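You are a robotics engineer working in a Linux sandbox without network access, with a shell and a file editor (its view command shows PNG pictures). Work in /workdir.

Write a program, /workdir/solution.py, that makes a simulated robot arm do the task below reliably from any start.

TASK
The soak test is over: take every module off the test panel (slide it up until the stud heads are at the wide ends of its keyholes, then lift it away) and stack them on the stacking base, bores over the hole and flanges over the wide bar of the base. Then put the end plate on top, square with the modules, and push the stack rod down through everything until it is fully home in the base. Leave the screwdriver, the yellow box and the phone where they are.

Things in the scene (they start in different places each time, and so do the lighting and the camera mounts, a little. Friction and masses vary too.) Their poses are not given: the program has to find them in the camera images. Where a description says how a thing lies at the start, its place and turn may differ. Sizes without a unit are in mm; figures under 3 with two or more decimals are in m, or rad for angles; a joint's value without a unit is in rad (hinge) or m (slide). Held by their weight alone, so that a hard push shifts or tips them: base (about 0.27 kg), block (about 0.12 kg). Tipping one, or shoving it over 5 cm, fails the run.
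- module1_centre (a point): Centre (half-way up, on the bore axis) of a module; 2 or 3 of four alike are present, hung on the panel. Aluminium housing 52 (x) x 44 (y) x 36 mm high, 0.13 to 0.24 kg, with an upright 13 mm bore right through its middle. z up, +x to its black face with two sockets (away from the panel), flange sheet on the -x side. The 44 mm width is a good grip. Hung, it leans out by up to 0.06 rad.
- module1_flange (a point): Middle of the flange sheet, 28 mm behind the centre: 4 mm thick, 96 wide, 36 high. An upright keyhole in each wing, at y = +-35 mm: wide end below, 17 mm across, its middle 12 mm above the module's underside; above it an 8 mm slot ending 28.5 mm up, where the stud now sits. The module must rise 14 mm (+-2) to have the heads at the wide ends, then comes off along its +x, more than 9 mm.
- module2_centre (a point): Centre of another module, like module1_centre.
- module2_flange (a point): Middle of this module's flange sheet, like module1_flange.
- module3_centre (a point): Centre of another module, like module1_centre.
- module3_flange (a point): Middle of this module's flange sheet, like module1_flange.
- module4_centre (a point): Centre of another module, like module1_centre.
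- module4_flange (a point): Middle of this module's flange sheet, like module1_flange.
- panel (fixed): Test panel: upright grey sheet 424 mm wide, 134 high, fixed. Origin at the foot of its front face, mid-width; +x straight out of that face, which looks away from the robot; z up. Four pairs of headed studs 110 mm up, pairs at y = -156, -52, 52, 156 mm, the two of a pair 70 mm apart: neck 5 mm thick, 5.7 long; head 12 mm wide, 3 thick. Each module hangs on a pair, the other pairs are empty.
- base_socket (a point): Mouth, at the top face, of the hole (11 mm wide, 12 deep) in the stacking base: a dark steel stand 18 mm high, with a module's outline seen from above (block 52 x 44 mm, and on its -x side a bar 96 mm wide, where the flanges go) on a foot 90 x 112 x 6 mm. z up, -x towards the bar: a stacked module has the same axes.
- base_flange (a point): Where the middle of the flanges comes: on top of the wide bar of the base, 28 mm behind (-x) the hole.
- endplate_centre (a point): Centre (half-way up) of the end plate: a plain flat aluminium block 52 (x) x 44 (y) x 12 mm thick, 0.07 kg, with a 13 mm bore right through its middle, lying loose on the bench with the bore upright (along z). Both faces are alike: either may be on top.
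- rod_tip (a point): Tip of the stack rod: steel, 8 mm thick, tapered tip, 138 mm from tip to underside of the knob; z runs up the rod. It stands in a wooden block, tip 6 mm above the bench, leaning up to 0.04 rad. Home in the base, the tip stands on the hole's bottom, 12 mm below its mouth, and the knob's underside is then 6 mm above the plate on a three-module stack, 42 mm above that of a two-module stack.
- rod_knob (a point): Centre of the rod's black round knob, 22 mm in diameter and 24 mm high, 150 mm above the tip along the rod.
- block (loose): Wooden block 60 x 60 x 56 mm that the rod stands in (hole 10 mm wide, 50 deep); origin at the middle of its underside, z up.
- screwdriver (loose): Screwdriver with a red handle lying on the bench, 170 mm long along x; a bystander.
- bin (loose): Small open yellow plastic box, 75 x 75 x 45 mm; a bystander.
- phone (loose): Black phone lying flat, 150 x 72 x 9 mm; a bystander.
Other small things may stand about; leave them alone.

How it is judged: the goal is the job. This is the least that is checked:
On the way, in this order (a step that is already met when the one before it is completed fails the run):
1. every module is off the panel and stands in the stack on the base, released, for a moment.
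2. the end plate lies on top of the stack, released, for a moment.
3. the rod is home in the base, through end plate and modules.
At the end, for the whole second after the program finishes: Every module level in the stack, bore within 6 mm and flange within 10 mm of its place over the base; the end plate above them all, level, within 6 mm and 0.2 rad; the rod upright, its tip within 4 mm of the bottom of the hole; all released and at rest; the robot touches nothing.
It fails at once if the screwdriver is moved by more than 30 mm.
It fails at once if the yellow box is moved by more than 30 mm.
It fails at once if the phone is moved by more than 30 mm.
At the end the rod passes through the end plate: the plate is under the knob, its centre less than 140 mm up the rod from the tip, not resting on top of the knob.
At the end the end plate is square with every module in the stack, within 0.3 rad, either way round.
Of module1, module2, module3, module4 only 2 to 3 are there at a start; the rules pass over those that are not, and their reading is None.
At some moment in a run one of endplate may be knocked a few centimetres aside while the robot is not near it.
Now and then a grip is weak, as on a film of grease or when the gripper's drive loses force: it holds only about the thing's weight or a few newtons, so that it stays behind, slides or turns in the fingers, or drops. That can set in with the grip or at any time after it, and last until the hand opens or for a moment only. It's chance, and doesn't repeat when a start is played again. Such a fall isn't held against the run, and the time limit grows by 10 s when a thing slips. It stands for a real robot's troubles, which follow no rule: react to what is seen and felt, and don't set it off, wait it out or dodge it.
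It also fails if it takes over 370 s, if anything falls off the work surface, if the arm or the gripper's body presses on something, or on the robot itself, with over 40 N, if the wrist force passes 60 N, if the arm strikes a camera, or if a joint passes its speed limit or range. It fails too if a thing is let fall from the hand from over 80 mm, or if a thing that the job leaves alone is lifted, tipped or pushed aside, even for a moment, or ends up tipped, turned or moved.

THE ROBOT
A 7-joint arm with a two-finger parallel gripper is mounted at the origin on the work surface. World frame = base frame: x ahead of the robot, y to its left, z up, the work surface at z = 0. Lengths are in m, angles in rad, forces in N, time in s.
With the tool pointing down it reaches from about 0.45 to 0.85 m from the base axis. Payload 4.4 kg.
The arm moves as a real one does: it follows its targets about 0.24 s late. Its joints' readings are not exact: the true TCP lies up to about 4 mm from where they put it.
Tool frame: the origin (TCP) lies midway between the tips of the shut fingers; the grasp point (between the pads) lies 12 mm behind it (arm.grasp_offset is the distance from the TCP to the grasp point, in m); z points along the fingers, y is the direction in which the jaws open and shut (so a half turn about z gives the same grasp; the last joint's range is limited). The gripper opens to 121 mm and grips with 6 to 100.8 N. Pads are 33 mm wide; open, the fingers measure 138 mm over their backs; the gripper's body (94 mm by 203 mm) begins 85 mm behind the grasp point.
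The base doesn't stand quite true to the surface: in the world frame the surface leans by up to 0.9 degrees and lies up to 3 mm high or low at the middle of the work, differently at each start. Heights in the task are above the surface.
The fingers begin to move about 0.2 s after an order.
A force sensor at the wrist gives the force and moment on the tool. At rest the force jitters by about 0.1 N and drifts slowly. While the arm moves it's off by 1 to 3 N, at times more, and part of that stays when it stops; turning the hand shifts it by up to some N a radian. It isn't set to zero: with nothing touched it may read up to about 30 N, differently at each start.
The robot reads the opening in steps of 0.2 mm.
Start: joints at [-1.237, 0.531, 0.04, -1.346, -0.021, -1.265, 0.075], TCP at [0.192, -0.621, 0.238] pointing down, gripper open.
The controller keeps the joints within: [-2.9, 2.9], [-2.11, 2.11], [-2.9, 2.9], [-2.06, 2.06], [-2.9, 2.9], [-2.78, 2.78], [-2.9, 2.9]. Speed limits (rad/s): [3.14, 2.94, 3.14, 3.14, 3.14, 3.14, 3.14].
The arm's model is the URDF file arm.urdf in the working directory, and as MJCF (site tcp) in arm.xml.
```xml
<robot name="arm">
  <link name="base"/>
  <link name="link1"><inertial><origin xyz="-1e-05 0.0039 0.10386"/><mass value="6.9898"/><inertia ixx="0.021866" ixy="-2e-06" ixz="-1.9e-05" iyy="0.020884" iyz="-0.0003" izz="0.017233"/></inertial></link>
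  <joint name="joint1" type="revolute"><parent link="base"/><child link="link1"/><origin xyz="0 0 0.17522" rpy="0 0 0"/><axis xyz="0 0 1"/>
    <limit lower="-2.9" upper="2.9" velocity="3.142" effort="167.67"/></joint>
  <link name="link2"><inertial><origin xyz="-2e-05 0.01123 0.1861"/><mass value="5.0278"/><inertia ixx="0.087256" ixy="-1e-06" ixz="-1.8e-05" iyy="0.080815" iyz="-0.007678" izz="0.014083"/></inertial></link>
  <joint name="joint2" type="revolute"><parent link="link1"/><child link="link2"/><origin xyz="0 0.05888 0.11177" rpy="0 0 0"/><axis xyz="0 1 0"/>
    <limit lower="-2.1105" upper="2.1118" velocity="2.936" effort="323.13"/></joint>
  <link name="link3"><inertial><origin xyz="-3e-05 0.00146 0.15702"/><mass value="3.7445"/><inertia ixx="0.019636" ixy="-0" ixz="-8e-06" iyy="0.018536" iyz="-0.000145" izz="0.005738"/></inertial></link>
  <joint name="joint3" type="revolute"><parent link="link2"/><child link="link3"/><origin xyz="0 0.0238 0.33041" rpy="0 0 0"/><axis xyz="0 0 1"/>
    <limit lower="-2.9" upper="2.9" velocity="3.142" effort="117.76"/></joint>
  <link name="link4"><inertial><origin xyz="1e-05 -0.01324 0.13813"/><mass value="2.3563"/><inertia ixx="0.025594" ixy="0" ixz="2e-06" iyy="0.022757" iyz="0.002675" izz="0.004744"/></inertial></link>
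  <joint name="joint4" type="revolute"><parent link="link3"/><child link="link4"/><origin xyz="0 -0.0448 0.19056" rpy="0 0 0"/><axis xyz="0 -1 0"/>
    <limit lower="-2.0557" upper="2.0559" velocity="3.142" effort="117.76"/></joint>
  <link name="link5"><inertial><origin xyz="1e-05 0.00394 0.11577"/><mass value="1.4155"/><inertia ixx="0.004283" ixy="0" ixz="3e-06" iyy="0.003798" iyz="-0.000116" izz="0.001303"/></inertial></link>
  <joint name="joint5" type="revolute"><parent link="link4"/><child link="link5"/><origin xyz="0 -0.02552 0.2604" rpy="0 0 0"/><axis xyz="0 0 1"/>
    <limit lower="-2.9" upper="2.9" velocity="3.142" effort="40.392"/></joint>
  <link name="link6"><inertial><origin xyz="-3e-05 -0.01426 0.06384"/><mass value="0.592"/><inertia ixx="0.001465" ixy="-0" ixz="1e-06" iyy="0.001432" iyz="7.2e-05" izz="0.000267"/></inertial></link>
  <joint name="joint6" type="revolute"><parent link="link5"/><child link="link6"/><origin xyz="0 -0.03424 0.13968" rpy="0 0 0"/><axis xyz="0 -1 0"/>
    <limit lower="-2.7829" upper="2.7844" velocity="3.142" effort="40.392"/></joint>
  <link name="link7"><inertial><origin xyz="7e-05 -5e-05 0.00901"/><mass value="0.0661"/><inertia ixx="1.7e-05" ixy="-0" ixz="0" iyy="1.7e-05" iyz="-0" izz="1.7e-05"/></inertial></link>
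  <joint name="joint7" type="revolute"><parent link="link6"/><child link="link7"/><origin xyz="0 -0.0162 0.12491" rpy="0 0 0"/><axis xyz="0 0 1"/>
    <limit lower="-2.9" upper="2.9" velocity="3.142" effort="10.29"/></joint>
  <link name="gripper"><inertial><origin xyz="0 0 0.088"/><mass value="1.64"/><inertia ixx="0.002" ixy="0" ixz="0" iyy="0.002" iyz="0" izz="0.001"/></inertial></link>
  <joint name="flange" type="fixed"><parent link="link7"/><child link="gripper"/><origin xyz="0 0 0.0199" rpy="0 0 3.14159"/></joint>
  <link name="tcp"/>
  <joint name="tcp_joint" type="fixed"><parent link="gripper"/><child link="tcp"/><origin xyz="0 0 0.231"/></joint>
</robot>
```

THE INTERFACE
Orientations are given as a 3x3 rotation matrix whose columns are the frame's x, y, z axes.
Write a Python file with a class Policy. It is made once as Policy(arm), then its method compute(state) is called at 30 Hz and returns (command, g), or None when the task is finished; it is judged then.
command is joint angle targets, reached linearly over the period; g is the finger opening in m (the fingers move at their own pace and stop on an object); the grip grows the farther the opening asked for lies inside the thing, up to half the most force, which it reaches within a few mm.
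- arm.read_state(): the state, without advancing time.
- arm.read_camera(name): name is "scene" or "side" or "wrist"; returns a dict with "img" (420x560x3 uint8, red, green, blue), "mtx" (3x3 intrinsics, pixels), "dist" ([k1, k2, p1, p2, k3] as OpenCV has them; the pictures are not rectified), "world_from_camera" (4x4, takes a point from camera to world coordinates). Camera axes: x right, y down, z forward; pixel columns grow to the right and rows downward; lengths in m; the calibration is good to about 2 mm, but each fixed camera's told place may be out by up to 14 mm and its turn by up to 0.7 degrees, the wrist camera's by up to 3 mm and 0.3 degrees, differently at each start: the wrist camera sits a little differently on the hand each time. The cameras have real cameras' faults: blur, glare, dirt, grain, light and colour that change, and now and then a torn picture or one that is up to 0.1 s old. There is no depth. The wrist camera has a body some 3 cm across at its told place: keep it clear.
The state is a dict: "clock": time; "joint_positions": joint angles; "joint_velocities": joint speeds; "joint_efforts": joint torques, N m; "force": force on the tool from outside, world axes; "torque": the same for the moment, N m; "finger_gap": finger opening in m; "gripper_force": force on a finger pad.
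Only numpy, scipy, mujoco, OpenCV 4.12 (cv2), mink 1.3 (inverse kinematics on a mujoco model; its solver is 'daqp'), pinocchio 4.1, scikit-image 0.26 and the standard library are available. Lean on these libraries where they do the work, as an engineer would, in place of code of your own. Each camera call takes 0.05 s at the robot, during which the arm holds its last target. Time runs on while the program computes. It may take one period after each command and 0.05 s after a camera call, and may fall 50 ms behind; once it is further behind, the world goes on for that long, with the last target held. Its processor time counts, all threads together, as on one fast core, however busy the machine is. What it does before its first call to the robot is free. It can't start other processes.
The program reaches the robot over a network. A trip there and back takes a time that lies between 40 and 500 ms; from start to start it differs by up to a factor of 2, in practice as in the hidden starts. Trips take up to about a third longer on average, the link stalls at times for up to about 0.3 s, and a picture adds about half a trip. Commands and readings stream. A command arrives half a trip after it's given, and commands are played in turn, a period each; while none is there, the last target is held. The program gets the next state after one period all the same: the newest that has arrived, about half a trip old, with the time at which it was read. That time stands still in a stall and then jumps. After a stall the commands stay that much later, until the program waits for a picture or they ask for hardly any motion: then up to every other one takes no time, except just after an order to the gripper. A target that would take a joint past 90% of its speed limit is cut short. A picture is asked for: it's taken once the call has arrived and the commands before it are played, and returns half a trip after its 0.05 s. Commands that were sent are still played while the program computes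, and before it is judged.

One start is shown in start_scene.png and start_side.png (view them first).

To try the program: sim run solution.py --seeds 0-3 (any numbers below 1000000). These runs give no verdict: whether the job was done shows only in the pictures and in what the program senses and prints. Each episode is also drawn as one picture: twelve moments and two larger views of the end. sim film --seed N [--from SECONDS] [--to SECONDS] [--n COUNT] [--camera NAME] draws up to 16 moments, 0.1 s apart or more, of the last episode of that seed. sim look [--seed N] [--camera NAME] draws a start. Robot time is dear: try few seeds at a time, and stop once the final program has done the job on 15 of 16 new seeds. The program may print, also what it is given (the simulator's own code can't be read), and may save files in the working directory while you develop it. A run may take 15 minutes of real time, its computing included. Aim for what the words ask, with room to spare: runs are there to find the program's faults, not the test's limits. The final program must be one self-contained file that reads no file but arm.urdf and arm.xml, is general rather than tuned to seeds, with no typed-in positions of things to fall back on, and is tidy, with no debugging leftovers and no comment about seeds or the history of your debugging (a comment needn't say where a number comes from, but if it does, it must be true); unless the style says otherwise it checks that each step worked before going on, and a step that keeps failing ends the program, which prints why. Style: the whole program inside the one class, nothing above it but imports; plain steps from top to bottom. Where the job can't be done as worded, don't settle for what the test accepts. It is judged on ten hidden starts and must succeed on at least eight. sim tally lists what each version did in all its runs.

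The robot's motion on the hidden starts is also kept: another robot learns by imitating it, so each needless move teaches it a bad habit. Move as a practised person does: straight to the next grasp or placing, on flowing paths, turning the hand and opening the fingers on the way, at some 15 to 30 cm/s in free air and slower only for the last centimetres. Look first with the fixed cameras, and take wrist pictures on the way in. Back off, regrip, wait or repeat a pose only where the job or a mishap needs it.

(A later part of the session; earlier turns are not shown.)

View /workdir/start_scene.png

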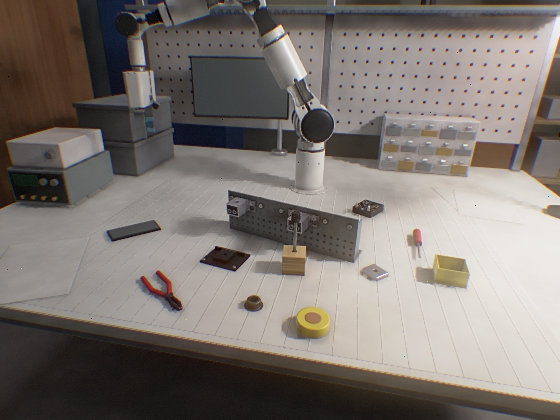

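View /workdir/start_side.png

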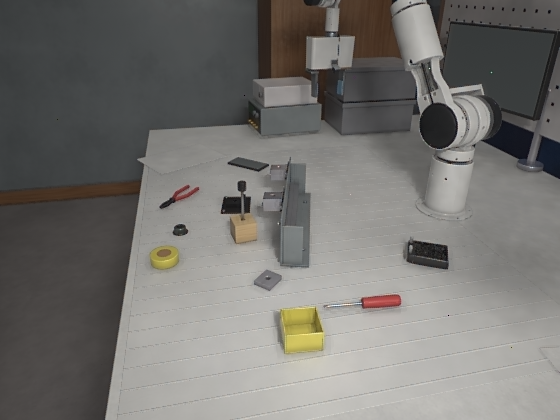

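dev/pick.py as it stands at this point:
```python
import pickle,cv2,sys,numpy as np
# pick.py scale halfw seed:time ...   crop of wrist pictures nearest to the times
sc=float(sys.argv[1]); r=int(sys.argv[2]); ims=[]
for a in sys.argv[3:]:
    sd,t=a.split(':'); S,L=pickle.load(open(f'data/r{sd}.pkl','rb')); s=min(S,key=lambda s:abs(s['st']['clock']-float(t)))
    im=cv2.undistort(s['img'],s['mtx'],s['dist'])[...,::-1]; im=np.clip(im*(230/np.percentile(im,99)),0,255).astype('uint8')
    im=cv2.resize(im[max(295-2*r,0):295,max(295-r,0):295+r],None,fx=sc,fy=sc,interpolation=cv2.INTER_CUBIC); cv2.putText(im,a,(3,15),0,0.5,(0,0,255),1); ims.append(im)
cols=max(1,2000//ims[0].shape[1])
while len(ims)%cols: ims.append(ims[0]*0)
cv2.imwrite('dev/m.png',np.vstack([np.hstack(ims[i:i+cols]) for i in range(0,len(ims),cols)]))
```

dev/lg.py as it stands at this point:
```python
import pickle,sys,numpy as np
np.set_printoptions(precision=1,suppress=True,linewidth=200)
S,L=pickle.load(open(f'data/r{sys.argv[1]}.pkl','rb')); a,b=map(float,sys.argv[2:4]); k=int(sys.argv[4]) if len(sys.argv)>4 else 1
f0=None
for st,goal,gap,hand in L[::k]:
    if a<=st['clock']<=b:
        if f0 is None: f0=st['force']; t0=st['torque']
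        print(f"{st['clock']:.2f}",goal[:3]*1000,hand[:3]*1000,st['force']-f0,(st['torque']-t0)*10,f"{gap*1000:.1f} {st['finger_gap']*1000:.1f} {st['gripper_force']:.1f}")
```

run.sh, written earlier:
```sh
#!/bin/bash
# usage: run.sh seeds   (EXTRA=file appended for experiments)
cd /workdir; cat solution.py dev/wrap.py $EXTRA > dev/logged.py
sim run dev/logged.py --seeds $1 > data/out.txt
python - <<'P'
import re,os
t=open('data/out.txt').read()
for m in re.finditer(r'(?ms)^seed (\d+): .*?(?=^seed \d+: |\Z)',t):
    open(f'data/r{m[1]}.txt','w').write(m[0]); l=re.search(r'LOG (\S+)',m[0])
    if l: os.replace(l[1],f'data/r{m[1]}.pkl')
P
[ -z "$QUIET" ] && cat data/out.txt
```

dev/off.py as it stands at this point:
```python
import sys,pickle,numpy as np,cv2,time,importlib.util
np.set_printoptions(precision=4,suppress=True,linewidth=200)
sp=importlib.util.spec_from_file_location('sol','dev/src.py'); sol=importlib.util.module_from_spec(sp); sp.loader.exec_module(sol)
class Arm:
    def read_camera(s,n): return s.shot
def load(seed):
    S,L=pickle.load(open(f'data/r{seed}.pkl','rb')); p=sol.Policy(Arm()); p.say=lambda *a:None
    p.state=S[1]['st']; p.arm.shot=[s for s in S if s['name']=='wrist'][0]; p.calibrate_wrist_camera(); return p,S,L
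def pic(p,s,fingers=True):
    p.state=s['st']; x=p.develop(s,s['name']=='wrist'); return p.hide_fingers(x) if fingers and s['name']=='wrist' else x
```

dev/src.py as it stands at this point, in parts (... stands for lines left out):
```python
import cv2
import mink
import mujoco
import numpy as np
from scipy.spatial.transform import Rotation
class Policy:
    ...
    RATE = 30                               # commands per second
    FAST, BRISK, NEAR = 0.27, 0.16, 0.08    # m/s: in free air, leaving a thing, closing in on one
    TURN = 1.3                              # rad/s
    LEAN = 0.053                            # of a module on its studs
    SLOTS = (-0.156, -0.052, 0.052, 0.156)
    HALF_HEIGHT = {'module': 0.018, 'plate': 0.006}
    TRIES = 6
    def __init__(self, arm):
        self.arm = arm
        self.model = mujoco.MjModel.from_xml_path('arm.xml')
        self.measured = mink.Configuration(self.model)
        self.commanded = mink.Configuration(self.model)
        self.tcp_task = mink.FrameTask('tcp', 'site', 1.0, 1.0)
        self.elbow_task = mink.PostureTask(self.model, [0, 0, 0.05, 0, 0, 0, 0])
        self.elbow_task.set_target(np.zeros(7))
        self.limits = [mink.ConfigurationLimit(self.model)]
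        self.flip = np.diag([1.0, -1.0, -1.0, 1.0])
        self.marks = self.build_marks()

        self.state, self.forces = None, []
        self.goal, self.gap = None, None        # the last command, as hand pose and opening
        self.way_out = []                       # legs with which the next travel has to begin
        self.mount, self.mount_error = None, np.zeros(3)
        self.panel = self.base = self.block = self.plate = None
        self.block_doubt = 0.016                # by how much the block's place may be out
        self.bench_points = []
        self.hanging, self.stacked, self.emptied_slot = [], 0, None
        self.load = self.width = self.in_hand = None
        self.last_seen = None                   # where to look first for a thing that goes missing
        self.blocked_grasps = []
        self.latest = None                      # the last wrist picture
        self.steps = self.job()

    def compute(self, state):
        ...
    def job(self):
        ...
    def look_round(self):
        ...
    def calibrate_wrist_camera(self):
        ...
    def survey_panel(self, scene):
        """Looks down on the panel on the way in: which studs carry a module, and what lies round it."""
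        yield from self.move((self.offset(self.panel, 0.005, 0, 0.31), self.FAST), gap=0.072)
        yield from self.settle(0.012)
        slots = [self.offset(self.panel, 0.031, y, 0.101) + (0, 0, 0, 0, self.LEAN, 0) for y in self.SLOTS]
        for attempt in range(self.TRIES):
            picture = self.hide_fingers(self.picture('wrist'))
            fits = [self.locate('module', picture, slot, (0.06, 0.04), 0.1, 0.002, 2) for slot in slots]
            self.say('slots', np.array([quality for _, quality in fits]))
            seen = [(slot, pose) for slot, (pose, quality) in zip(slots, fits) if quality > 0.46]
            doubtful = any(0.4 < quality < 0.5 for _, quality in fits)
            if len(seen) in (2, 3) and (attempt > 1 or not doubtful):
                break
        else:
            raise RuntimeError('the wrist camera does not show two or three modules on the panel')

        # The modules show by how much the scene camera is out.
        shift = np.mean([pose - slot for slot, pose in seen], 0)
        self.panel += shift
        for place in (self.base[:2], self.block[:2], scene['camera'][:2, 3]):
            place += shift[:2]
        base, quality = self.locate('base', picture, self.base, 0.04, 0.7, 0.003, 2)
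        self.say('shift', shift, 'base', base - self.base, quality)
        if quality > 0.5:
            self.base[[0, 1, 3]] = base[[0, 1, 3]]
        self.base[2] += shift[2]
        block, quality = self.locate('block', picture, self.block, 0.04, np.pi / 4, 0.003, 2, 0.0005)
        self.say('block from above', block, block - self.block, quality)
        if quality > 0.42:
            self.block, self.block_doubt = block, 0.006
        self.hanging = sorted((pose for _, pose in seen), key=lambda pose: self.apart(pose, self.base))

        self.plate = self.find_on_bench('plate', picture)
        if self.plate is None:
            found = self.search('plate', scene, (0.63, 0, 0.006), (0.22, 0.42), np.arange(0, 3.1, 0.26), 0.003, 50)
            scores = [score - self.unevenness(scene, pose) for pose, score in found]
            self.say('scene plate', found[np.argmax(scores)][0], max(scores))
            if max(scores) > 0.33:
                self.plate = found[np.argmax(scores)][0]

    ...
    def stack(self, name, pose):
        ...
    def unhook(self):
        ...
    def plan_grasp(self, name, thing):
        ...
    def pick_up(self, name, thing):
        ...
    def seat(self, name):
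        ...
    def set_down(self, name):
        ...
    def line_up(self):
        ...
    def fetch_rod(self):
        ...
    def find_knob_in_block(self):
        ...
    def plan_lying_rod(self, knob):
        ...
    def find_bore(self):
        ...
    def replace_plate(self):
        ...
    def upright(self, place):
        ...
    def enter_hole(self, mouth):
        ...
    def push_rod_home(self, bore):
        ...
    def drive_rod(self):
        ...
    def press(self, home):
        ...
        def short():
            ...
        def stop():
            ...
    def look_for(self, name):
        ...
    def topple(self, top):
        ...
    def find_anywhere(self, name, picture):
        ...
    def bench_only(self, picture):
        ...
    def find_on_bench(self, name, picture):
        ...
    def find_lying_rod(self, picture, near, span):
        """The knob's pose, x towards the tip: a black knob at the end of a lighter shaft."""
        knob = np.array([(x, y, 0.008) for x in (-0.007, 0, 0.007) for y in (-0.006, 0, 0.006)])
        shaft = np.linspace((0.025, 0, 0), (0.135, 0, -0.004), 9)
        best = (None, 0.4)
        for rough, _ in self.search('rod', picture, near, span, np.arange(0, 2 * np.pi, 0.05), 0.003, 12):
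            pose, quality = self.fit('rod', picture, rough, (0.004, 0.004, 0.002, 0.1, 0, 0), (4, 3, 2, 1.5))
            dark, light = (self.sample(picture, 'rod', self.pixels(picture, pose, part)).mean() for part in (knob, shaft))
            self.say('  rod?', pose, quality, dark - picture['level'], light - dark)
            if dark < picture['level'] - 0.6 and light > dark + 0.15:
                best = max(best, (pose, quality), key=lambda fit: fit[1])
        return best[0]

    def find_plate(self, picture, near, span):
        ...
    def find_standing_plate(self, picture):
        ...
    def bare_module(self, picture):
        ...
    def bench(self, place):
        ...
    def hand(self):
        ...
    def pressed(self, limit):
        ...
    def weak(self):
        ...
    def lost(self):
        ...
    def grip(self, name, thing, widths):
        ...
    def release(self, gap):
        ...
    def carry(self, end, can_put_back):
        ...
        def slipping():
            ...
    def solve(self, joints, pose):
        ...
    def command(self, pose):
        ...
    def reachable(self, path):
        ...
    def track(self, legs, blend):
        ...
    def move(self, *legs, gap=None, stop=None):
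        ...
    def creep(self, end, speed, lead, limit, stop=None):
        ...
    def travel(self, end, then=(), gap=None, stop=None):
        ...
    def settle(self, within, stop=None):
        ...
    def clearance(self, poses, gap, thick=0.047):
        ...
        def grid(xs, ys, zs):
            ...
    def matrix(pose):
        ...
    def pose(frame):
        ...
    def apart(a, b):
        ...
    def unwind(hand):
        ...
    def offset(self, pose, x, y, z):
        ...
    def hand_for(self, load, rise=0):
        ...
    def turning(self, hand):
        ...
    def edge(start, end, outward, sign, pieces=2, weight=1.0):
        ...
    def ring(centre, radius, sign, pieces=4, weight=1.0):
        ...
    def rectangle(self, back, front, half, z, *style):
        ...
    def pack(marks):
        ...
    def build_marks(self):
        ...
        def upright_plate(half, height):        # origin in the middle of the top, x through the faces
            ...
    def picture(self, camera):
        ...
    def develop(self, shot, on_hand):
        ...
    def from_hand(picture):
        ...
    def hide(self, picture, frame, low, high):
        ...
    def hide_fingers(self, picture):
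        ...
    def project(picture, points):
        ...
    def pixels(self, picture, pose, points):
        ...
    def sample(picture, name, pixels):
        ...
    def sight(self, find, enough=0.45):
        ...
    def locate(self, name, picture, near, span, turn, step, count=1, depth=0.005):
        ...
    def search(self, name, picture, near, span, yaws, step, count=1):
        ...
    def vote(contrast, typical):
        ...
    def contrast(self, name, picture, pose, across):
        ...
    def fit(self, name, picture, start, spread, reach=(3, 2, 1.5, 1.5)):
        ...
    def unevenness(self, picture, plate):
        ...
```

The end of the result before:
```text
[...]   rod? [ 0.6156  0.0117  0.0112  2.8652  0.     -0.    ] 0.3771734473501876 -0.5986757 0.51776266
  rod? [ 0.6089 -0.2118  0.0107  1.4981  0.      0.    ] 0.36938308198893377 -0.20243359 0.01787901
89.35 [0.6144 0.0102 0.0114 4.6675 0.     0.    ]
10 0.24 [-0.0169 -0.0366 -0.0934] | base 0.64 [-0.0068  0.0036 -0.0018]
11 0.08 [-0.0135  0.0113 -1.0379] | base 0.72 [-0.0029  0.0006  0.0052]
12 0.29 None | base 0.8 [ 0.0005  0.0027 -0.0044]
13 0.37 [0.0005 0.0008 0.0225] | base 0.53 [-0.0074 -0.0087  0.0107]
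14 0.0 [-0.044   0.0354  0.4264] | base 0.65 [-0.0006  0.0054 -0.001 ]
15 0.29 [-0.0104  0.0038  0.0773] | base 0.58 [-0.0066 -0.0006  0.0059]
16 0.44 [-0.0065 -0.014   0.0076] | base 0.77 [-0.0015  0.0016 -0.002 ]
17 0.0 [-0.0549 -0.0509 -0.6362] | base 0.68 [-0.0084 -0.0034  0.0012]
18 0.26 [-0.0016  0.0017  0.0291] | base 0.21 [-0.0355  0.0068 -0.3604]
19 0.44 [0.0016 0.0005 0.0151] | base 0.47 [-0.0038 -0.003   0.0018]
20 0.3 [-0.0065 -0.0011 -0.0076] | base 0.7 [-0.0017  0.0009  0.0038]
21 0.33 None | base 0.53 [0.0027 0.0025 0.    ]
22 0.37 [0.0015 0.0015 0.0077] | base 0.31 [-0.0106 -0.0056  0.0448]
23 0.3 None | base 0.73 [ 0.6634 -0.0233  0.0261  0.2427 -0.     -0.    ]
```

```bash
cd /workdir && python - <<'E'
s=open('dev/src.py').read()
def rep(a,b):
    global s
    assert s.count(a)==1,(s.count(a),a); s=s.replace(a,b)
rep("""        if quality > 0.42:
            self.block, self.block_doubt = block, 0.006
""","""        if quality > 0.3:
            self.block = block
""")
rep("self.block_doubt = 0.016                # by how much the block's place may be out","self.block_doubt = 0.012                # by how much its place may be out, until seen from close")
rep("best = (None, 0.4)","best = (None, 0.36)")
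rep("- 0.6 and light > dark + 0.15","- 0.55 and light > dark + 0.2")
rep("            self.say('  rod?', pose, quality, dark - picture['level'], light - dark)\n","")
open('dev/src.py','w').write(s)
E
QUIET=1 dev/run.sh 23,25-27; cut -c1-150 data/out.txt | grep -v -E "held|fingers|scene \[|on stack|screws|touch|  sight|grip 0.0[0-9]* 50"
```

```text
seed 23: ran (79.7 s, 1.25 s of it while the program computed)
  peaks (forces smoothed over 0.04 s; joint_speed as a share of its limit): {'wrist_N': 18.54, 'joint_speed': 0.21}
  printed:
    4.3 slots [0.3686 0.6116 0.6468 0.2599]
    4.3 shift [ 0.0086 -0.0099  0.0007  0.0262  0.     -0.    ] base [-0.0002 -0.0034  0.0082 -0.3573 -0.     -0.    ] 0.7339
    4.3 block from above [ 0.6627 -0.2309 -0.      0.2868 -0.      0.    ] [ 0.0122  0.037  -0.      0.2868 -0.      0.    ] 0.2917
    4.3   on bench? [0.6187 0.1048 0.0067 0.1025 0.     0.    ] 0.6623
    6.4 module [ 0.5661 -0.0075  0.1037  0.2375  0.053  -0.    ] [-0.0013  0.0013  0.0026  0.0008 -0.     -0.    ]
    8.8 SLIP at studs
    10.4 module [ 0.5663 -0.0077  0.104   0.2363  0.053  -0.    ] [ 0.0002 -0.0002  0.0004 -0.0012 -0.     -0.    ]
    15.2 base [ 0.0001 -0.0006  0.0044  0.0011 -0.     -0.    ] 0.5482
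    17.8 placed [ 0.0005 -0.0001 -0.0002 -0.0011 -0.     -0.    ] 0.7626
    20.1 module [ 0.5435  0.0942  0.1032  0.2373  0.053  -0.    ] [ 0.0007  0.001   0.003   0.0004 -0.     -0.    ]
    25.1 base [-0.     -0.0004  0.0005 -0.0003 -0.     -0.    ] 0.5757
    27.6 placed [ 0.0006  0.      0.0001 -0.0021 -0.     -0.    ] 0.6937
    27.6 grasp (np.float64(0.141286451337718), array([0.6187, 0.1048, 0.0066, 0.1025, 0.    , 0.    ]), 0.044, np.float64(0.008599336095146959), np.fl
    29.9 loose [ 0.6192  0.1058  0.0093  0.1029 -0.     -0.    ] [ 0.0004  0.0011  0.0002  0.0004 -0.     -0.    ]
    29.9 grasp (np.float64(0.0003620399248877165), array([0.6192, 0.1058, 0.0068, 0.1029, 0.    , 0.    ]), 0.044, np.float64(0.008794406480262973), n
    34.3 base [-0.0001 -0.0006  0.0002 -0.0004 -0.     -0.    ] 0.5858
    37.0 placed [ 0.0014  0.0009  0.0008 -0.0538  0.     -0.    ] 0.4404
    39.7 block [ 0.0075  0.0112  0.0002  0.0217 -0.     -0.    ] knob [ 0.0031 -0.0016  0.156   0.0013 -0.      0.    ] 0.7237
    44.6 bore [ 0.0015 -0.0007 -0.0005  0.0016 -0.     -0.    ] 0.6291
    44.6 RETURN ROD
    44.6   on bench? [ 0.6961 -0.2754  0.0116  0.9809 -0.      0.    ] 0.2277
    50.3 LOOK FOR plate [ 0.6635 -0.024   0.023   0.2438 -0.     -0.    ]
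    52.3   on bench? [ 0.5784 -0.0407  0.0092  0.4045 -0.     -0.    ] 0.5168
    52.3 grasp (np.float64(9.949267056220897), array([ 0.5784, -0.0407,  0.0106,  0.4045,  0.25  ,  0.    ]), 0.044, np.float64(-0.00714018740618033),
    54.4 LOOK FOR plate [ 0.5784 -0.0407  0.0094  0.4045 -0.     -0.    ]
    56.9   on bench? [ 0.5784 -0.0394  0.0092  0.4109 -0.     -0.    ] 0.4544
    56.9 grasp (np.float64(10.322763987948989), array([ 0.5784, -0.0394,  0.0106,  0.4109,  0.25  ,  0.    ]), 0.044, np.float64(-0.007445753370841728
    58.9 LOOK FOR plate [ 0.5784 -0.0394  0.0094  0.4109 -0.     -0.    ]
    61.4   on bench? [ 0.5781 -0.0395  0.0092  0.4085 -0.     -0.    ] 0.4826
    61.4 grasp (np.float64(10.319736599015698), array([ 0.5781, -0.0395,  0.0106,  0.4085,  0.25  ,  0.    ]), 0.044, np.float64(-0.007450368617267087
    63.4 LOOK FOR plate [ 0.5781 -0.0395  0.0094  0.4085 -0.     -0.    ]
    66.0   on bench? [ 0.5781 -0.0395  0.0092  0.4052 -0.     -0.    ] 0.4663
    66.0 grasp (np.float64(9.982271538060655), array([ 0.5781, -0.0395,  0.0106,  0.4052,  0.25  ,  0.    ]), 0.044, np.float64(-0.0071667681550447076
    67.9 LOOK FOR plate [ 0.5781 -0.0395  0.0094  0.4052 -0.     -0.    ]
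    70.5   on bench? [ 0.5781 -0.0395  0.0092  0.4061 -0.     -0.    ] 0.4637
    70.5 grasp (np.float64(10.105051535395404), array([ 0.5781, -0.0395,  0.0106,  0.4061,  0.25  ,  0.    ]), 0.044, np.float64(-0.007270920514497427
    72.4 LOOK FOR plate [ 0.5781 -0.0395  0.0094  0.4061 -0.     -0.    ]
    75.0   on bench? [ 0.5783 -0.0394  0.0092  0.4093 -0.     -0.    ] 0.4529
    75.0 grasp (np.float64(10.227449827119806), array([ 0.5783, -0.0394,  0.0106,  0.4093,  0.25  ,  0.    ]), 0.044, np.float64(-0.007367751860267725
    Stopped: the plate does not get onto the stack
    LOG data/t218721332.pkl
seed 25: ran (50.48 s, 0.14 s of it while the program computed)
  peaks (forces smoothed over 0.04 s; joint_speed as a share of its limit): {'wrist_N': 24.23, 'joint_speed': 0.32}
  printed:
    4.1 slots [0.6303 0.2366 0.6753 0.2578]
    4.1 shift [ 0.0008 -0.0054  0.0013  0.019  -0.     -0.    ] base [-0.0161 -0.0047  0.018   0.11    0.     -0.    ] 0.5517
    4.1 block from above [ 0.6108 -0.2636 -0.0001  0.2213 -0.      0.    ] [ 0.004   0.0358 -0.0001  0.2213 -0.      0.    ] 0.2863
    4.1   on bench? [ 0.7182  0.0008  0.0074  2.078  -0.     -0.    ] 0.5836
    6.1 module [ 0.5196  0.0536  0.1016  0.4404  0.053  -0.    ] [ 0.0011  0.0004  0.0029  0.0018  0.     -0.    ]
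    10.8 base [ 0.0055  0.0042 -0.0011 -0.0043 -0.     -0.    ] 0.5924
    13.3 placed [ 0.0003  0.0001 -0.0003  0.0023 -0.      0.    ] 0.769
    15.9 module [ 0.6041 -0.1367  0.1018  0.4397  0.053  -0.    ] [-0.0034 -0.0014 -0.     -0.0025  0.     -0.    ]
    21.2 base [ 0.0003 -0.0003  0.0004  0.0001 -0.     -0.    ] 0.5971
    23.6 placed [ 0.0008  0.0001 -0.0006  0.0004 -0.     -0.    ] 0.7442
    23.6 grasp (np.float64(0.40139562413865315), array([0.7182, 0.0008, 0.004 , 0.5072, 0.    , 0.    ]), 0.052, np.float64(0.016180553559003715), np.
    25.8 loose [ 0.7184 -0.002   0.0066  2.0591 -0.      0.    ] [ 0.0002 -0.0029  0.0001 -0.0188 -0.      0.    ]
    25.8 grasp (np.float64(0.018816049238929988), array([ 0.7184, -0.002 ,  0.0041,  0.4883,  0.    ,  0.    ]), 0.052, np.float64(0.01831157634620768
    30.4 base [-0.0022 -0.0003  0.0088  0.002  -0.      0.    ] 0.5209
    32.7 placed [ 0.0015 -0.     -0.0005  0.0077 -0.      0.    ] 0.5521
    36.0 block [ 0.0017  0.0023 -0.0002  0.165  -0.      0.    ] knob [ 0.0056 -0.0013  0.156   0.0016  0.      0.    ] 0.5714
    41.3 bore [ 0.0009 -0.0007 -0.0001  0.0161 -0.     -0.    ] 0.7438
    46.8 bottom -0.0011
    48.3 END True [-0.0021 -0.0054  0.138   1.5887  0.     -0.    ]
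    LOG data/t199874536.pkl
seed 26: ran (74.92 s, 0.28 s of it while the program computed)
  peaks (forces smoothed over 0.04 s; joint_speed as a share of its limit): {'wrist_N': 28.14, 'joint_speed': 0.21}
  printed:
    3.9 slots [0.6001 0.265  0.6716 0.659 ]
    3.9 shift [-0.0161 -0.0112 -0.0005  0.0241 -0.     -0.    ] base [-0.0023 -0.0058  0.0059  0.072  -0.     -0.    ] 0.593
    3.9 block from above [ 0.5748  0.1315 -0.0001  0.1274  0.     -0.    ] [ 0.003   0.0047 -0.0001  0.1274  0.     -0.    ] 0.2886
    3.9   on bench? [ 0.6364  0.0103  0.0056  2.7365  0.     -0.    ] 0.5807
    6.2 module [ 0.4396 -0.1715  0.1001 -0.0853  0.053   0.    ] [-0.0031  0.0007 -0.0006  0.0023 -0.     -0.    ]
    11.2 base [-0.0037 -0.006   0.0012  0.0022 -0.     -0.    ] 0.5261
    13.7 placed [ 0.0003 -0.0003 -0.0003 -0.0027 -0.     -0.    ] 0.6928
    16.6 module [ 0.4605  0.036   0.0988 -0.0845  0.053   0.    ] [ 0.0006  0.0005  0.0019 -0.0002 -0.     -0.    ]
    22.3 base [-0.0003 -0.0002 -0.0001  0.0005 -0.     -0.    ] 0.5456
    24.8 placed [ 0.0004 -0.0002 -0.     -0.0031  0.      0.    ] 0.6584
    28.1 module [ 0.4709  0.1398  0.0983 -0.0848  0.053   0.    ] [ 0.0024 -0.0004  0.0034 -0.0007 -0.     -0.    ]
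    34.8 base [-0.0006 -0.0003  0.      0.0001 -0.     -0.    ] 0.5594
    37.4 placed [ 0.0003 -0.0002 -0.0002 -0.0039  0.      0.    ] 0.6913
    37.4 grasp (np.float64(0.1792571097512412), array([ 0.6364,  0.0103,  0.0022, -0.4051,  0.    ,  0.    ]), 0.044, np.float64(0.022169214884600868)
    40.2 loose [ 0.6883 -0.0138  0.0048  2.7271 -0.      0.    ] [ 0.0519 -0.0241  0.0001 -0.0094 -0.      0.    ]
    40.2 grasp (np.float64(0.009366176033989149), array([ 0.6883, -0.0138,  0.0023, -0.4144,  0.    ,  0.    ]), 0.044, np.float64(0.07461878523288322
    43.1 SLIP plate 0.0439 15.9598 [ 0.6884 -0.0138  0.0025 -0.4144 -0.0003  0.0001]
    43.7 LOOK FOR plate [ 0.6884 -0.0138  0.0025 -0.4144 -0.0003  0.0001]
    45.6   on bench? [ 0.6884 -0.0144  0.0051  2.7366 -0.      0.    ] 0.5738
    45.6 grasp (np.float64(0.31963534739467026), array([ 0.6884, -0.0144,  0.0025, -0.405 ,  0.    ,  0.    ]), 0.044, np.float64(0.0745904219358169),
    47.8 loose [ 0.6884 -0.0138  0.005   2.7241 -0.      0.    ] [ 0.      0.0006  0.     -0.0125  0.      0.    ]
    47.8 grasp (np.float64(0.01246774859076405), array([ 0.6884, -0.0138,  0.0025, -0.4175,  0.    ,  0.    ]), 0.044, np.float64(0.07504596142759362)
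    52.8 base [-0.0006 -0.0005  0.0002 -0.0001 -0.     -0.    ] 0.6366
    52.8 SLID [ 0.0118  0.0002 -0.0007 -0.0121 -0.      0.    ] 0.3906
    56.3 placed [ 0.0021 -0.0005  0.0007 -0.0185 -0.      0.    ] 0.3286
    56.3 placed [ 0.0019 -0.0008  0.0006  0.0142 -0.     -0.    ] 0.3788
    59.8 block [ 0.0065  0.0053 -0.0001  0.0853 -0.      0.    ] knob [ 0.004  -0.0019  0.156   0.0008 -0.     -0.    ] 0.6018
    62.0 grip 0.0213 51.2258
    65.2 bore [ 0.0003 -0.0009  0.0002 -0.0017  0.     -0.    ] 0.7018
    71.4 bottom -0.0005
    73.1 END True [ 0.0033 -0.0045  0.138   0.0013 -0.      0.    ]
    LOG data/t545720189.pkl
seed 27: ran (55.64 s, 0.14 s of it while the program computed)
  peaks (forces smoothed over 0.04 s; joint_speed as a share of its limit): {'wrist_N': 22.03, 'joint_speed': 0.31}
  printed:
    4.0 slots [0.1871 0.5614 0.6462 0.6257]
    4.0 shift [-0.026  -0.0229  0.0003 -0.0222 -0.      0.    ] base [ 0.0083  0.0084  0.0106  0.0485 -0.     -0.    ] 0.5166
    4.0 block from above [ 0.5611 -0.0755  0.      0.2232 -0.     -0.    ] [ 0.0111  0.0194  0.      0.2232 -0.     -0.    ] 0.3853
    4.0   on bench? [ 0.6007  0.2784  0.0063 -0.0849  0.      0.    ] 0.614
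    6.0 module [ 0.458   0.0885  0.1031  0.1426  0.053  -0.    ] [-0.0002  0.0017 -0.0002  0.0053 -0.     -0.    ]
    10.6 base [ 0.0012  0.0017  0.0059 -0.0071 -0.     -0.    ] 0.5444
    13.0 placed [ 0.0004  0.0001  0.0003  0.0005 -0.      0.    ] 0.7392
    15.1 module [ 0.4457  0.1922  0.1039  0.1407  0.053  -0.    ] [ 0.0023  0.0013  0.0038 -0.0028 -0.      0.    ]
    19.7 base [ 0.     -0.0004  0.0017  0.0034 -0.     -0.    ] 0.5655
    21.9 placed [ 0.0004 -0.      0.0004  0.0016 -0.      0.    ] 0.7321
    24.1 module [ 0.4703 -0.015   0.1022  0.14    0.053  -0.    ] [-0.0019  0.0019  0.002   0.0105 -0.      0.    ]
    28.7 base [ 0.0003 -0.001   0.0018  0.0035 -0.     -0.    ] 0.5753
    31.0 placed [0.0007 0.     0.0004 0.0008 0.     0.    ] 0.7124
    31.0 grasp (np.float64(1.1736843645311634), array([ 0.6007,  0.2784,  0.0128, -0.0849,  0.25  ,  0.    ]), 0.044, np.float64(0.015006979655532425)
    33.3 loose [0.603  0.277  0.0115 3.0469 0.     0.    ] [ 0.0023 -0.0014 -0.0001  3.1318  0.     -0.    ]
    33.3 grasp (np.float64(1.0097597744928712), array([ 0.603 ,  0.277 ,  0.0127, -0.0947,  0.25  ,  0.    ]), 0.044, np.float64(0.016481268754212023)
    37.6 base [ 0.0008 -0.0014  0.0006  0.0026 -0.     -0.    ] 0.4376
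    40.0 placed [ 0.0007 -0.0001  0.     -0.0125  0.     -0.    ] 0.5904
    42.2 block [ 0.0002 -0.0135  0.0002  0.0065  0.     -0.    ] knob [-0.0053  0.0026  0.156  -0.004  -0.      0.    ] 0.5615
    46.6 bore [ 0.0008 -0.0011  0.      0.0025 -0.     -0.    ] 0.6507
    52.2 bottom -0.0002
    53.6 END True [ 0.0046 -0.0013  0.138   0.0019 -0.      0.    ]
    LOG data/t913886385.pkl
seed 23 drawn, picture: /workdir/pics/film_35_23.png
seed 25 drawn, picture: /workdir/pics/film_35_25.png
seed 26 drawn, picture: /workdir/pics/film_35_26.png
seed 27 drawn, picture: /workdir/pics/film_35_27.png
4 run
```

```bash
cd /workdir && grep -E "^    5[24]" data/r23.txt | cut -c1-220; python dev/pick.py 1.3 230 23:52.3 23:54.4 23:56.9 23:37 25:30.4 26:52.8 26:56.3 26:28.1 18:38.7; python dev/lg.py 26 29.6 34.8 6 | cut -c1-60
```

View /workdir/dev/m.png

```text
    52.3   screws 0.6893
    52.3   on stack? [ 0.6645 -0.0245  0.1001  0.2412 -0.     -0.    ] 0.5815
    52.3   on stack? [ 0.6647 -0.0243  0.1012  1.1222 -0.     -0.    ] 0.5738
    52.3   on stack? [ 0.6643 -0.0245  0.1007 -0.5403 -0.     -0.    ] 0.536
    52.3   on stack? [ 0.6645 -0.0242  0.101  -1.1298 -0.     -0.    ] 0.5241
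    52.3   on bench? [ 0.5784 -0.0407  0.0092  0.4045 -0.     -0.    ] 0.5168
    52.3 grasp (np.float64(9.949267056220897), array([ 0.5784, -0.0407,  0.0106,  0.4045,  0.25  ,  0.    ]), 0.044, np.float64(-0.00714018740618033), np.float64(0.0011895044951190006))
    54.4   sight 0.2936
    54.4   sight 0.3039
    54.4   sight 0.3186
    54.4 LOOK FOR plate [ 0.5784 -0.0407  0.0094  0.4045 -0.     -0.    ]
29.70 [468.7 140.   94.4] [468.6 140.   97.2] [0. 0. 0.] [0.
29.75 [468.7 140.   94.4] [468.7 140.   96.4] [-0.1  0.1 -0.
30.10 [468.7 140.   99.8] [468.8 140.   95. ] [-1.5  0.3  5.
30.31 [468.7 140.  106.8] [468.8 140.   94.9] [-1.7  0.4  6.
30.51 [468.7 140.  108.4] [468.7 140.   95. ] [-0.   0.5  0.
30.71 [471.5 139.7 108.4] [468.8 140.  100.2] [ 2.2 -0.6 -2.
30.89 [473.7 139.6 108.4] [468.8 140.1 105.7] [ 1.4 -0.3 -2.
31.11 [474.1 139.5 108.4] [469.1 139.9 108. ] [-0.9 -0.1 -1.
31.31 [476.7 139.3 108.4] [472.  139.7 108.6] [-0.   0.1 -2.
31.55 [477.9 139.2 108.4] [473.7 139.5 108.4] [-0.6 -0.2 -2.
31.76 [485.5 138.6 108.5] [475.7 139.4 108.4] [-0.2  0.  -1.
31.94 [496.8 137.6 122.3] [476.8 139.3 108.4] [-0.3  0.1 -2.
32.14 [498.8 136.3 167.7] [481.1 139.  108.6] [-1.2 -0.3 -2.
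32.35 [502.8 109.9 193.6] [490.6 137.9 113.9] [ 0.  -0.  -3.
32.55 [510.7  58.2 194.8] [496.9 137.  142.8] [-0.4  0.3 -2.
32.76 [518.8   5.4 194.8] [501.8 124.  179.4] [-1.4  2.  -1.
32.95 [526.8 -47.4 194.8] [507.6  86.  191.5] [-1.  -0.1 -2.
33.15 [ 534.9 -100.2  194.8] [515.2  35.8 194.2] [-0.1 -0.3 
33.35 [ 543.  -153.   194.8] [523.4 -16.5 195.3] [-0.   0.2 
33.55 [ 551.1 -205.8  194.8] [531.3 -69.2 195.4] [-1.7  0.6 
33.75 [ 559.1 -258.5  194.7] [ 539.4 -121.9  195.4] [-0.9 -0
33.95 [ 565.1 -297.3  181.1] [ 547.4 -174.7  195.4] [-1.1 -0
34.15 [ 565.9 -302.6  143.6] [ 555.4 -227.5  195.4] [-0.3  0
34.35 [ 565.9 -302.6  134.8] [ 561.9 -275.1  189.6] [-0.4 -1
34.55 [ 565.9 -302.6  134.8] [ 565.  -297.5  162.4] [ 0.1 -0
34.74 [ 565.9 -302.6  134.8] [ 565.1 -300.9  141.3] [-0.2 -0
```

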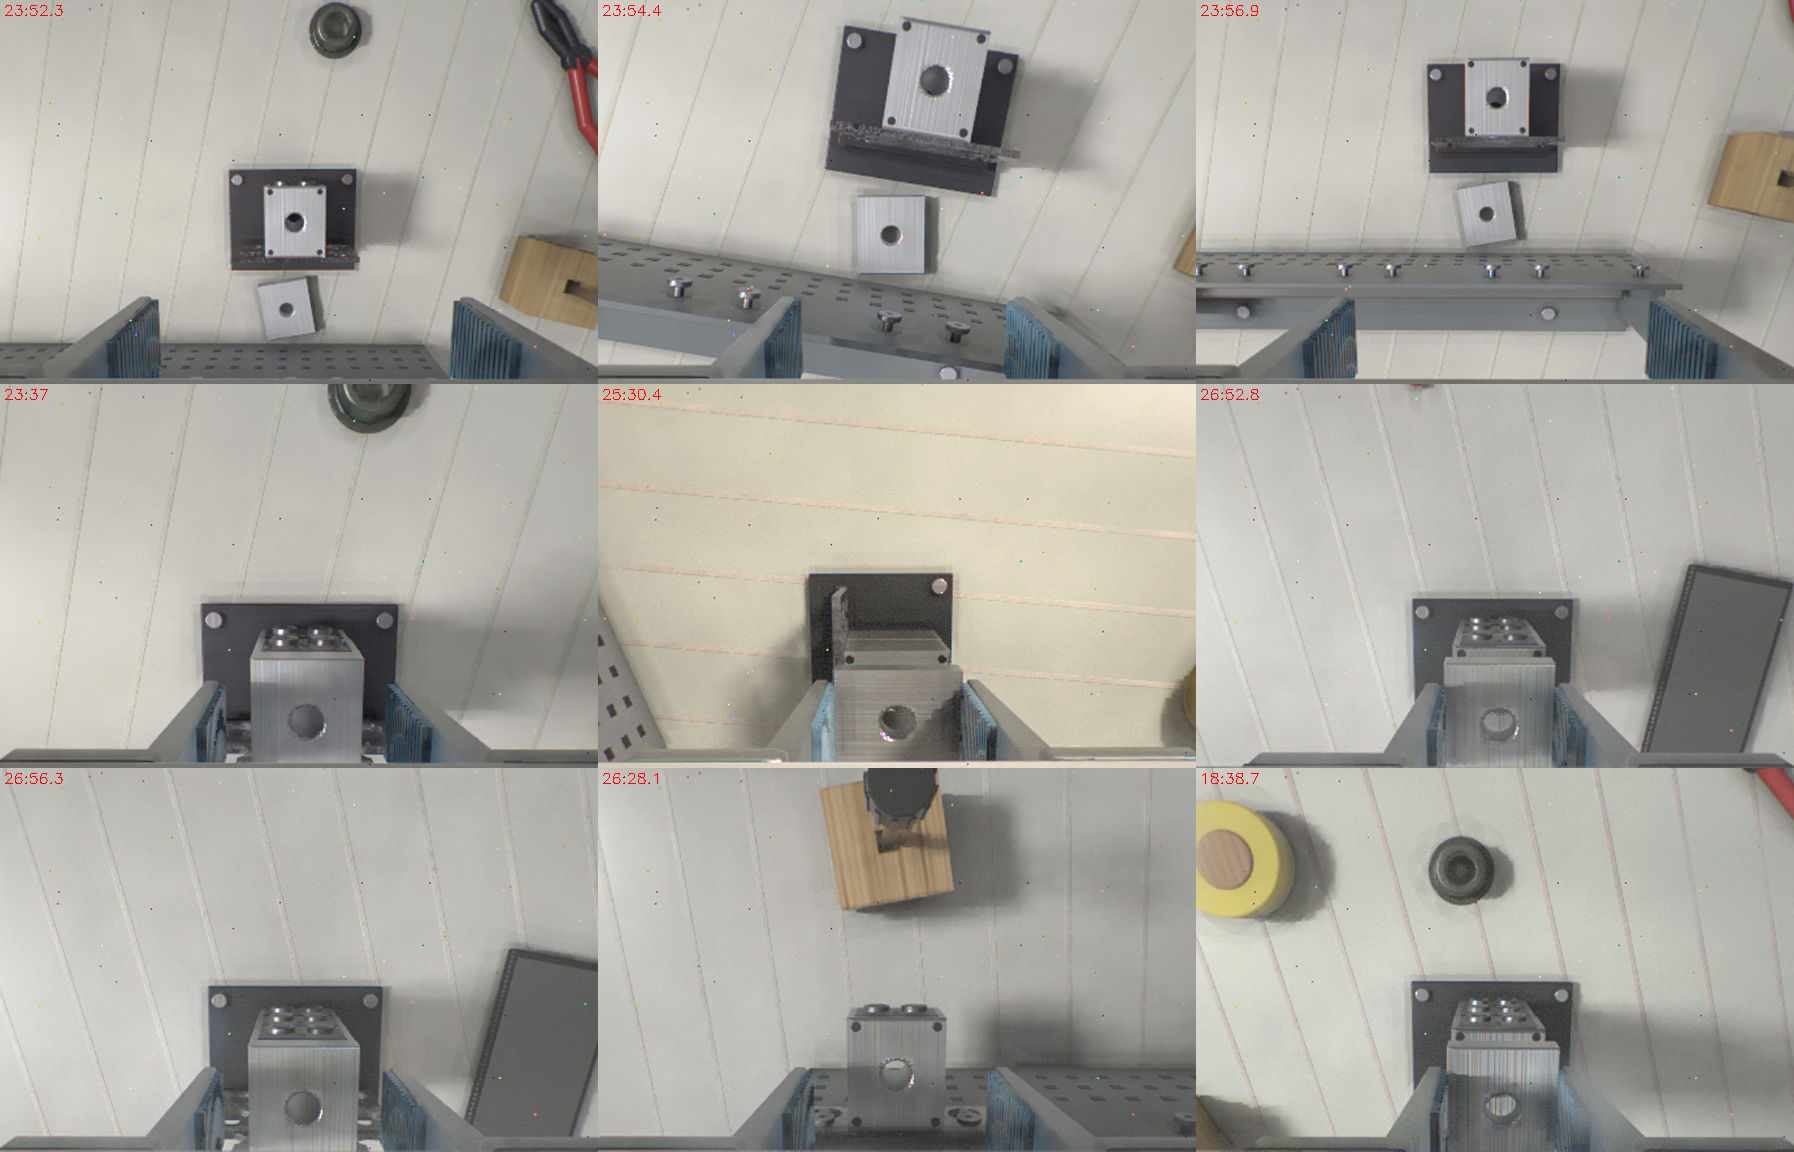

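```bash
cd /workdir && cat > dev/t11.py <<'E'
from off import *
import re
def variants(p):
    r,ring=p.rectangle,p.ring
    return {'cur':r(-26,26,22,6,0)+ring((0,0,6),6.8,1,4,1.5),'s0':r(-26,26,22,6,0)+ring((0,0,6),6.8,0,4,1.5),'s0_8':r(-26,26,22,6,0)+ring((0,0,6),6.6,0,8,.75),'s1_8':r(-26,26,22,6,0)+ring((0,0,6),6.6,1,8,.75)}
for seed in (14,15,16,17,18,19,20,22,23,25,26,27):
    p,S,L=load(seed); V=variants(p)
    for s in S[3:]:
        F=[f for f in s['fits'] if f[0]=='plate' and f[1][2]>.06 and f[1][0]>.2]
        M=[f for f in s['fits'] if f[0]=='module' and len(s['fits'])==1 and abs(f[1][4])<.01 and f[1][2]>.06]
        if len(F)==1 and len(s['fits'])==1: near=F[0][1]; kind='plate '
        elif M: near=M[0][1]+(0,0,.024,0,0,0); kind='module'
        else: continue
        x=pic(p,s,False); out=''
        for k,m in V.items():
            p.marks['plate']=p.pack(m); pose,q=p.locate('plate',x,near,.01,0,.001,depth=.001); out+=f" | {k} {q:.2f} {np.round((pose-near)[[0,1]]*1000,1)} {(pose-near)[3]:.2f}"
        print(seed,kind,out)
E
python dev/t11.py 2>&1 | grep -v Warn | sort -k2,2 -s
```

```text
14 module  | cur 0.45 [ 4.7 -0.3] 0.14 | s0 0.45 [ 4.7 -0.3] 0.14 | s0_8 0.39 [ 4.7 -0.3] -0.08 | s1_8 0.40 [ 4.8 -0.3] -0.08
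14 module  | cur 0.35 [ 5.1 -0.3] 0.11 | s0 0.35 [ 5.1 -0.3] 0.11 | s0_8 0.42 [ 4.9 -0.6] 0.14 | s1_8 0.38 [ 5.1 -0.4] 0.15
15 module  | cur 0.56 [4.3 0.5] 0.08 | s0 0.56 [4.3 0.5] 0.08 | s0_8 0.43 [4.2 0.7] 0.07 | s1_8 0.43 [4.2 0.7] 0.07
16 module  | cur 0.58 [4.  1.7] 0.06 | s0 0.58 [4.  1.7] 0.06 | s0_8 0.53 [4.2 1.8] 0.09 | s1_8 0.53 [4.2 1.8] 0.09
16 module  | cur 0.57 [4.  1.8] 0.08 | s0 0.57 [4.  1.8] 0.08 | s0_8 0.51 [4.5 1.8] 0.13 | s1_8 0.51 [4.5 1.8] 0.13
17 module  | cur 0.52 [3.7 1.7] 0.13 | s0 0.52 [3.7 1.7] 0.13 | s0_8 0.50 [3.7 1.6] 0.14 | s1_8 0.50 [3.7 1.6] 0.14
18 module  | cur 0.31 [ 5.2 -0.9] -0.03 | s0 0.44 [ 5.2 -0.6] 0.14 | s0_8 0.37 [ 4.9 -1.1] -0.05 | s1_8 0.39 [ 5.1 -1. ] -0.05
18 module  | cur 0.46 [ 4.8 -0.4] -0.09 | s0 0.50 [ 5.4 -0.7] 0.12 | s0_8 0.39 [ 5.  -1.1] -0.05 | s1_8 0.39 [ 5. -1.] -0.05
19 module  | cur 0.39 [4.6 0.8] 0.10 | s0 0.39 [4.6 0.8] 0.10 | s0_8 0.31 [4.6 0.6] 0.12 | s1_8 0.36 [4.8 0.8] 0.11
20 module  | cur 0.43 [3.6 0.9] -0.03 | s0 0.43 [3.6 0.9] -0.03 | s0_8 0.34 [3.2 0.7] -0.04 | s1_8 0.38 [3.9 1. ] 0.05
20 module  | cur 0.47 [4.6 1.2] 0.09 | s0 0.47 [4.6 1.3] 0.09 | s0_8 0.36 [3.4 0.8] 0.02 | s1_8 0.49 [4.4 1. ] -0.07
22 module  | cur 0.41 [7.6 1.9] -0.00 | s0 0.41 [7.6 1.9] -0.00 | s0_8 0.53 [8.  0.6] 0.07 | s1_8 0.53 [8.  0.6] 0.07
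23 module  | cur 0.54 [4.1 2. ] 0.13 | s0 0.54 [4.1 2. ] 0.13 | s0_8 0.45 [4.1 1.9] 0.13 | s1_8 0.43 [4.2 2. ] 0.13
25 module  | cur 0.56 [4.1 1.1] 0.10 | s0 0.56 [4.1 1.1] 0.10 | s0_8 0.49 [4.3 1.2] 0.12 | s1_8 0.49 [4.3 1.2] 0.12
26 module  | cur 0.39 [ 4.8 -0.3] 0.12 | s0 0.40 [ 4.3 -0.3] -0.09 | s0_8 0.36 [ 4.4 -0.5] -0.08 | s1_8 0.35 [ 4.4 -0.3] 0.14
26 module  | cur 0.41 [3.1 0.7] 0.03 | s0 0.47 [3.2 0.6] 0.03 | s0_8 0.36 [ 4.6 -0.6] -0.07 | s1_8 0.35 [ 5.  -0.4] 0.10
27 module  | cur 0.58 [4.7 0.1] 0.09 | s0 0.58 [4.7 0.1] 0.09 | s0_8 0.55 [ 4.7 -0. ] 0.11 | s1_8 0.55 [ 4.8 -0. ] 0.10
27 module  | cur 0.53 [ 4.4 -0.1] 0.08 | s0 0.53 [ 4.4 -0.1] 0.08 | s0_8 0.52 [ 4.5 -0.1] 0.10 | s1_8 0.54 [ 4.9 -0.1] 0.07
14 plate   | cur 0.50 [0. 0.] -0.00 | s0 0.39 [ 1.9 -0.7] 0.02 | s0_8 0.49 [-0.4 -0. ] 0.01 | s1_8 0.45 [-0.6 -0.1] 0.01
15 plate   | cur 0.55 [0. 0.] 0.00 | s0 0.55 [0. 0.] 0.00 | s0_8 0.50 [0. 0.] 0.00 | s1_8 0.50 [0. 0.] 0.00
15 plate   | cur 0.66 [-0.  0.] -0.00 | s0 0.66 [-0.  0.] -0.00 | s0_8 0.52 [-0.1  0.3] -0.02 | s1_8 0.52 [-0.1  0.3] -0.02
16 plate   | cur 0.65 [ 0.  -0.2] 0.00 | s0 0.65 [ 0.  -0.2] 0.00 | s0_8 0.48 [-0.  -0.4] 0.02 | s1_8 0.48 [-0.  -0.4] 0.02
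17 plate   | cur 0.55 [0.2 0.2] -0.02 | s0 0.55 [0.2 0.2] -0.02 | s0_8 0.37 [1.1 0.5] -0.01 | s1_8 0.37 [1.1 0.5] -0.01
18 plate   | cur 0.44 [-0.7  0.6] -0.04 | s0 0.52 [-0.1 -0.2] 0.01 | s0_8 0.45 [ 0.1 -0.3] 0.01 | s1_8 0.34 [-1.2  0.5] -0.02
19 plate   | cur 0.51 [-0.4  0.2] -0.02 | s0 0.51 [-0.4  0.2] -0.02 | s0_8 0.52 [-0.8 -0.1] 0.01 | s1_8 0.49 [-0.9 -0.2] 0.01
20 plate   | cur 0.50 [ 0.1 -0.1] -0.00 | s0 0.50 [ 0.1 -0.1] -0.00 | s0_8 0.42 [ 0.1 -0.1] 0.00 | s1_8 0.42 [ 0.1 -0.1] 0.00
22 plate   | cur 0.45 [0.5 0.2] -0.05 | s0 0.45 [0.5 0.2] -0.05 | s0_8 0.42 [0.9 0.4] -0.09 | s1_8 0.42 [0.9 0.4] -0.09
23 plate   | cur 0.43 [0.2 0.2] -0.00 | s0 0.43 [0.2 0.2] -0.00 | s0_8 0.42 [0.4 0.3] -0.01 | s1_8 0.42 [0.4 0.3] -0.01
25 plate   | cur 0.55 [ 0.  -0.1] 0.00 | s0 0.55 [ 0.  -0.1] 0.00 | s0_8 0.44 [ 0.  -0.1] 0.00 | s1_8 0.44 [ 0.  -0.1] 0.00
26 plate   | cur 0.37 [-0.1 -0.3] 0.02 | s0 0.37 [-0.1 -0.3] 0.02 | s0_8 0.36 [0.5 0.1] -0.02 | s1_8 0.37 [0.6 0.1] -0.02
26 plate   | cur 0.40 [-0.  -0.2] 0.01 | s0 0.38 [-0.5 -0.6] 0.04 | s0_8 0.43 [-0.5 -0.5] 0.03 | s1_8 0.32 [0.5 0. ] -0.01
27 plate   | cur 0.59 [0. 0.] -0.00 | s0 0.59 [0. 0.] -0.00 | s0_8 0.53 [-0.1 -0.1] 0.01 | s1_8 0.53 [-0.1 -0.1] 0.01
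```

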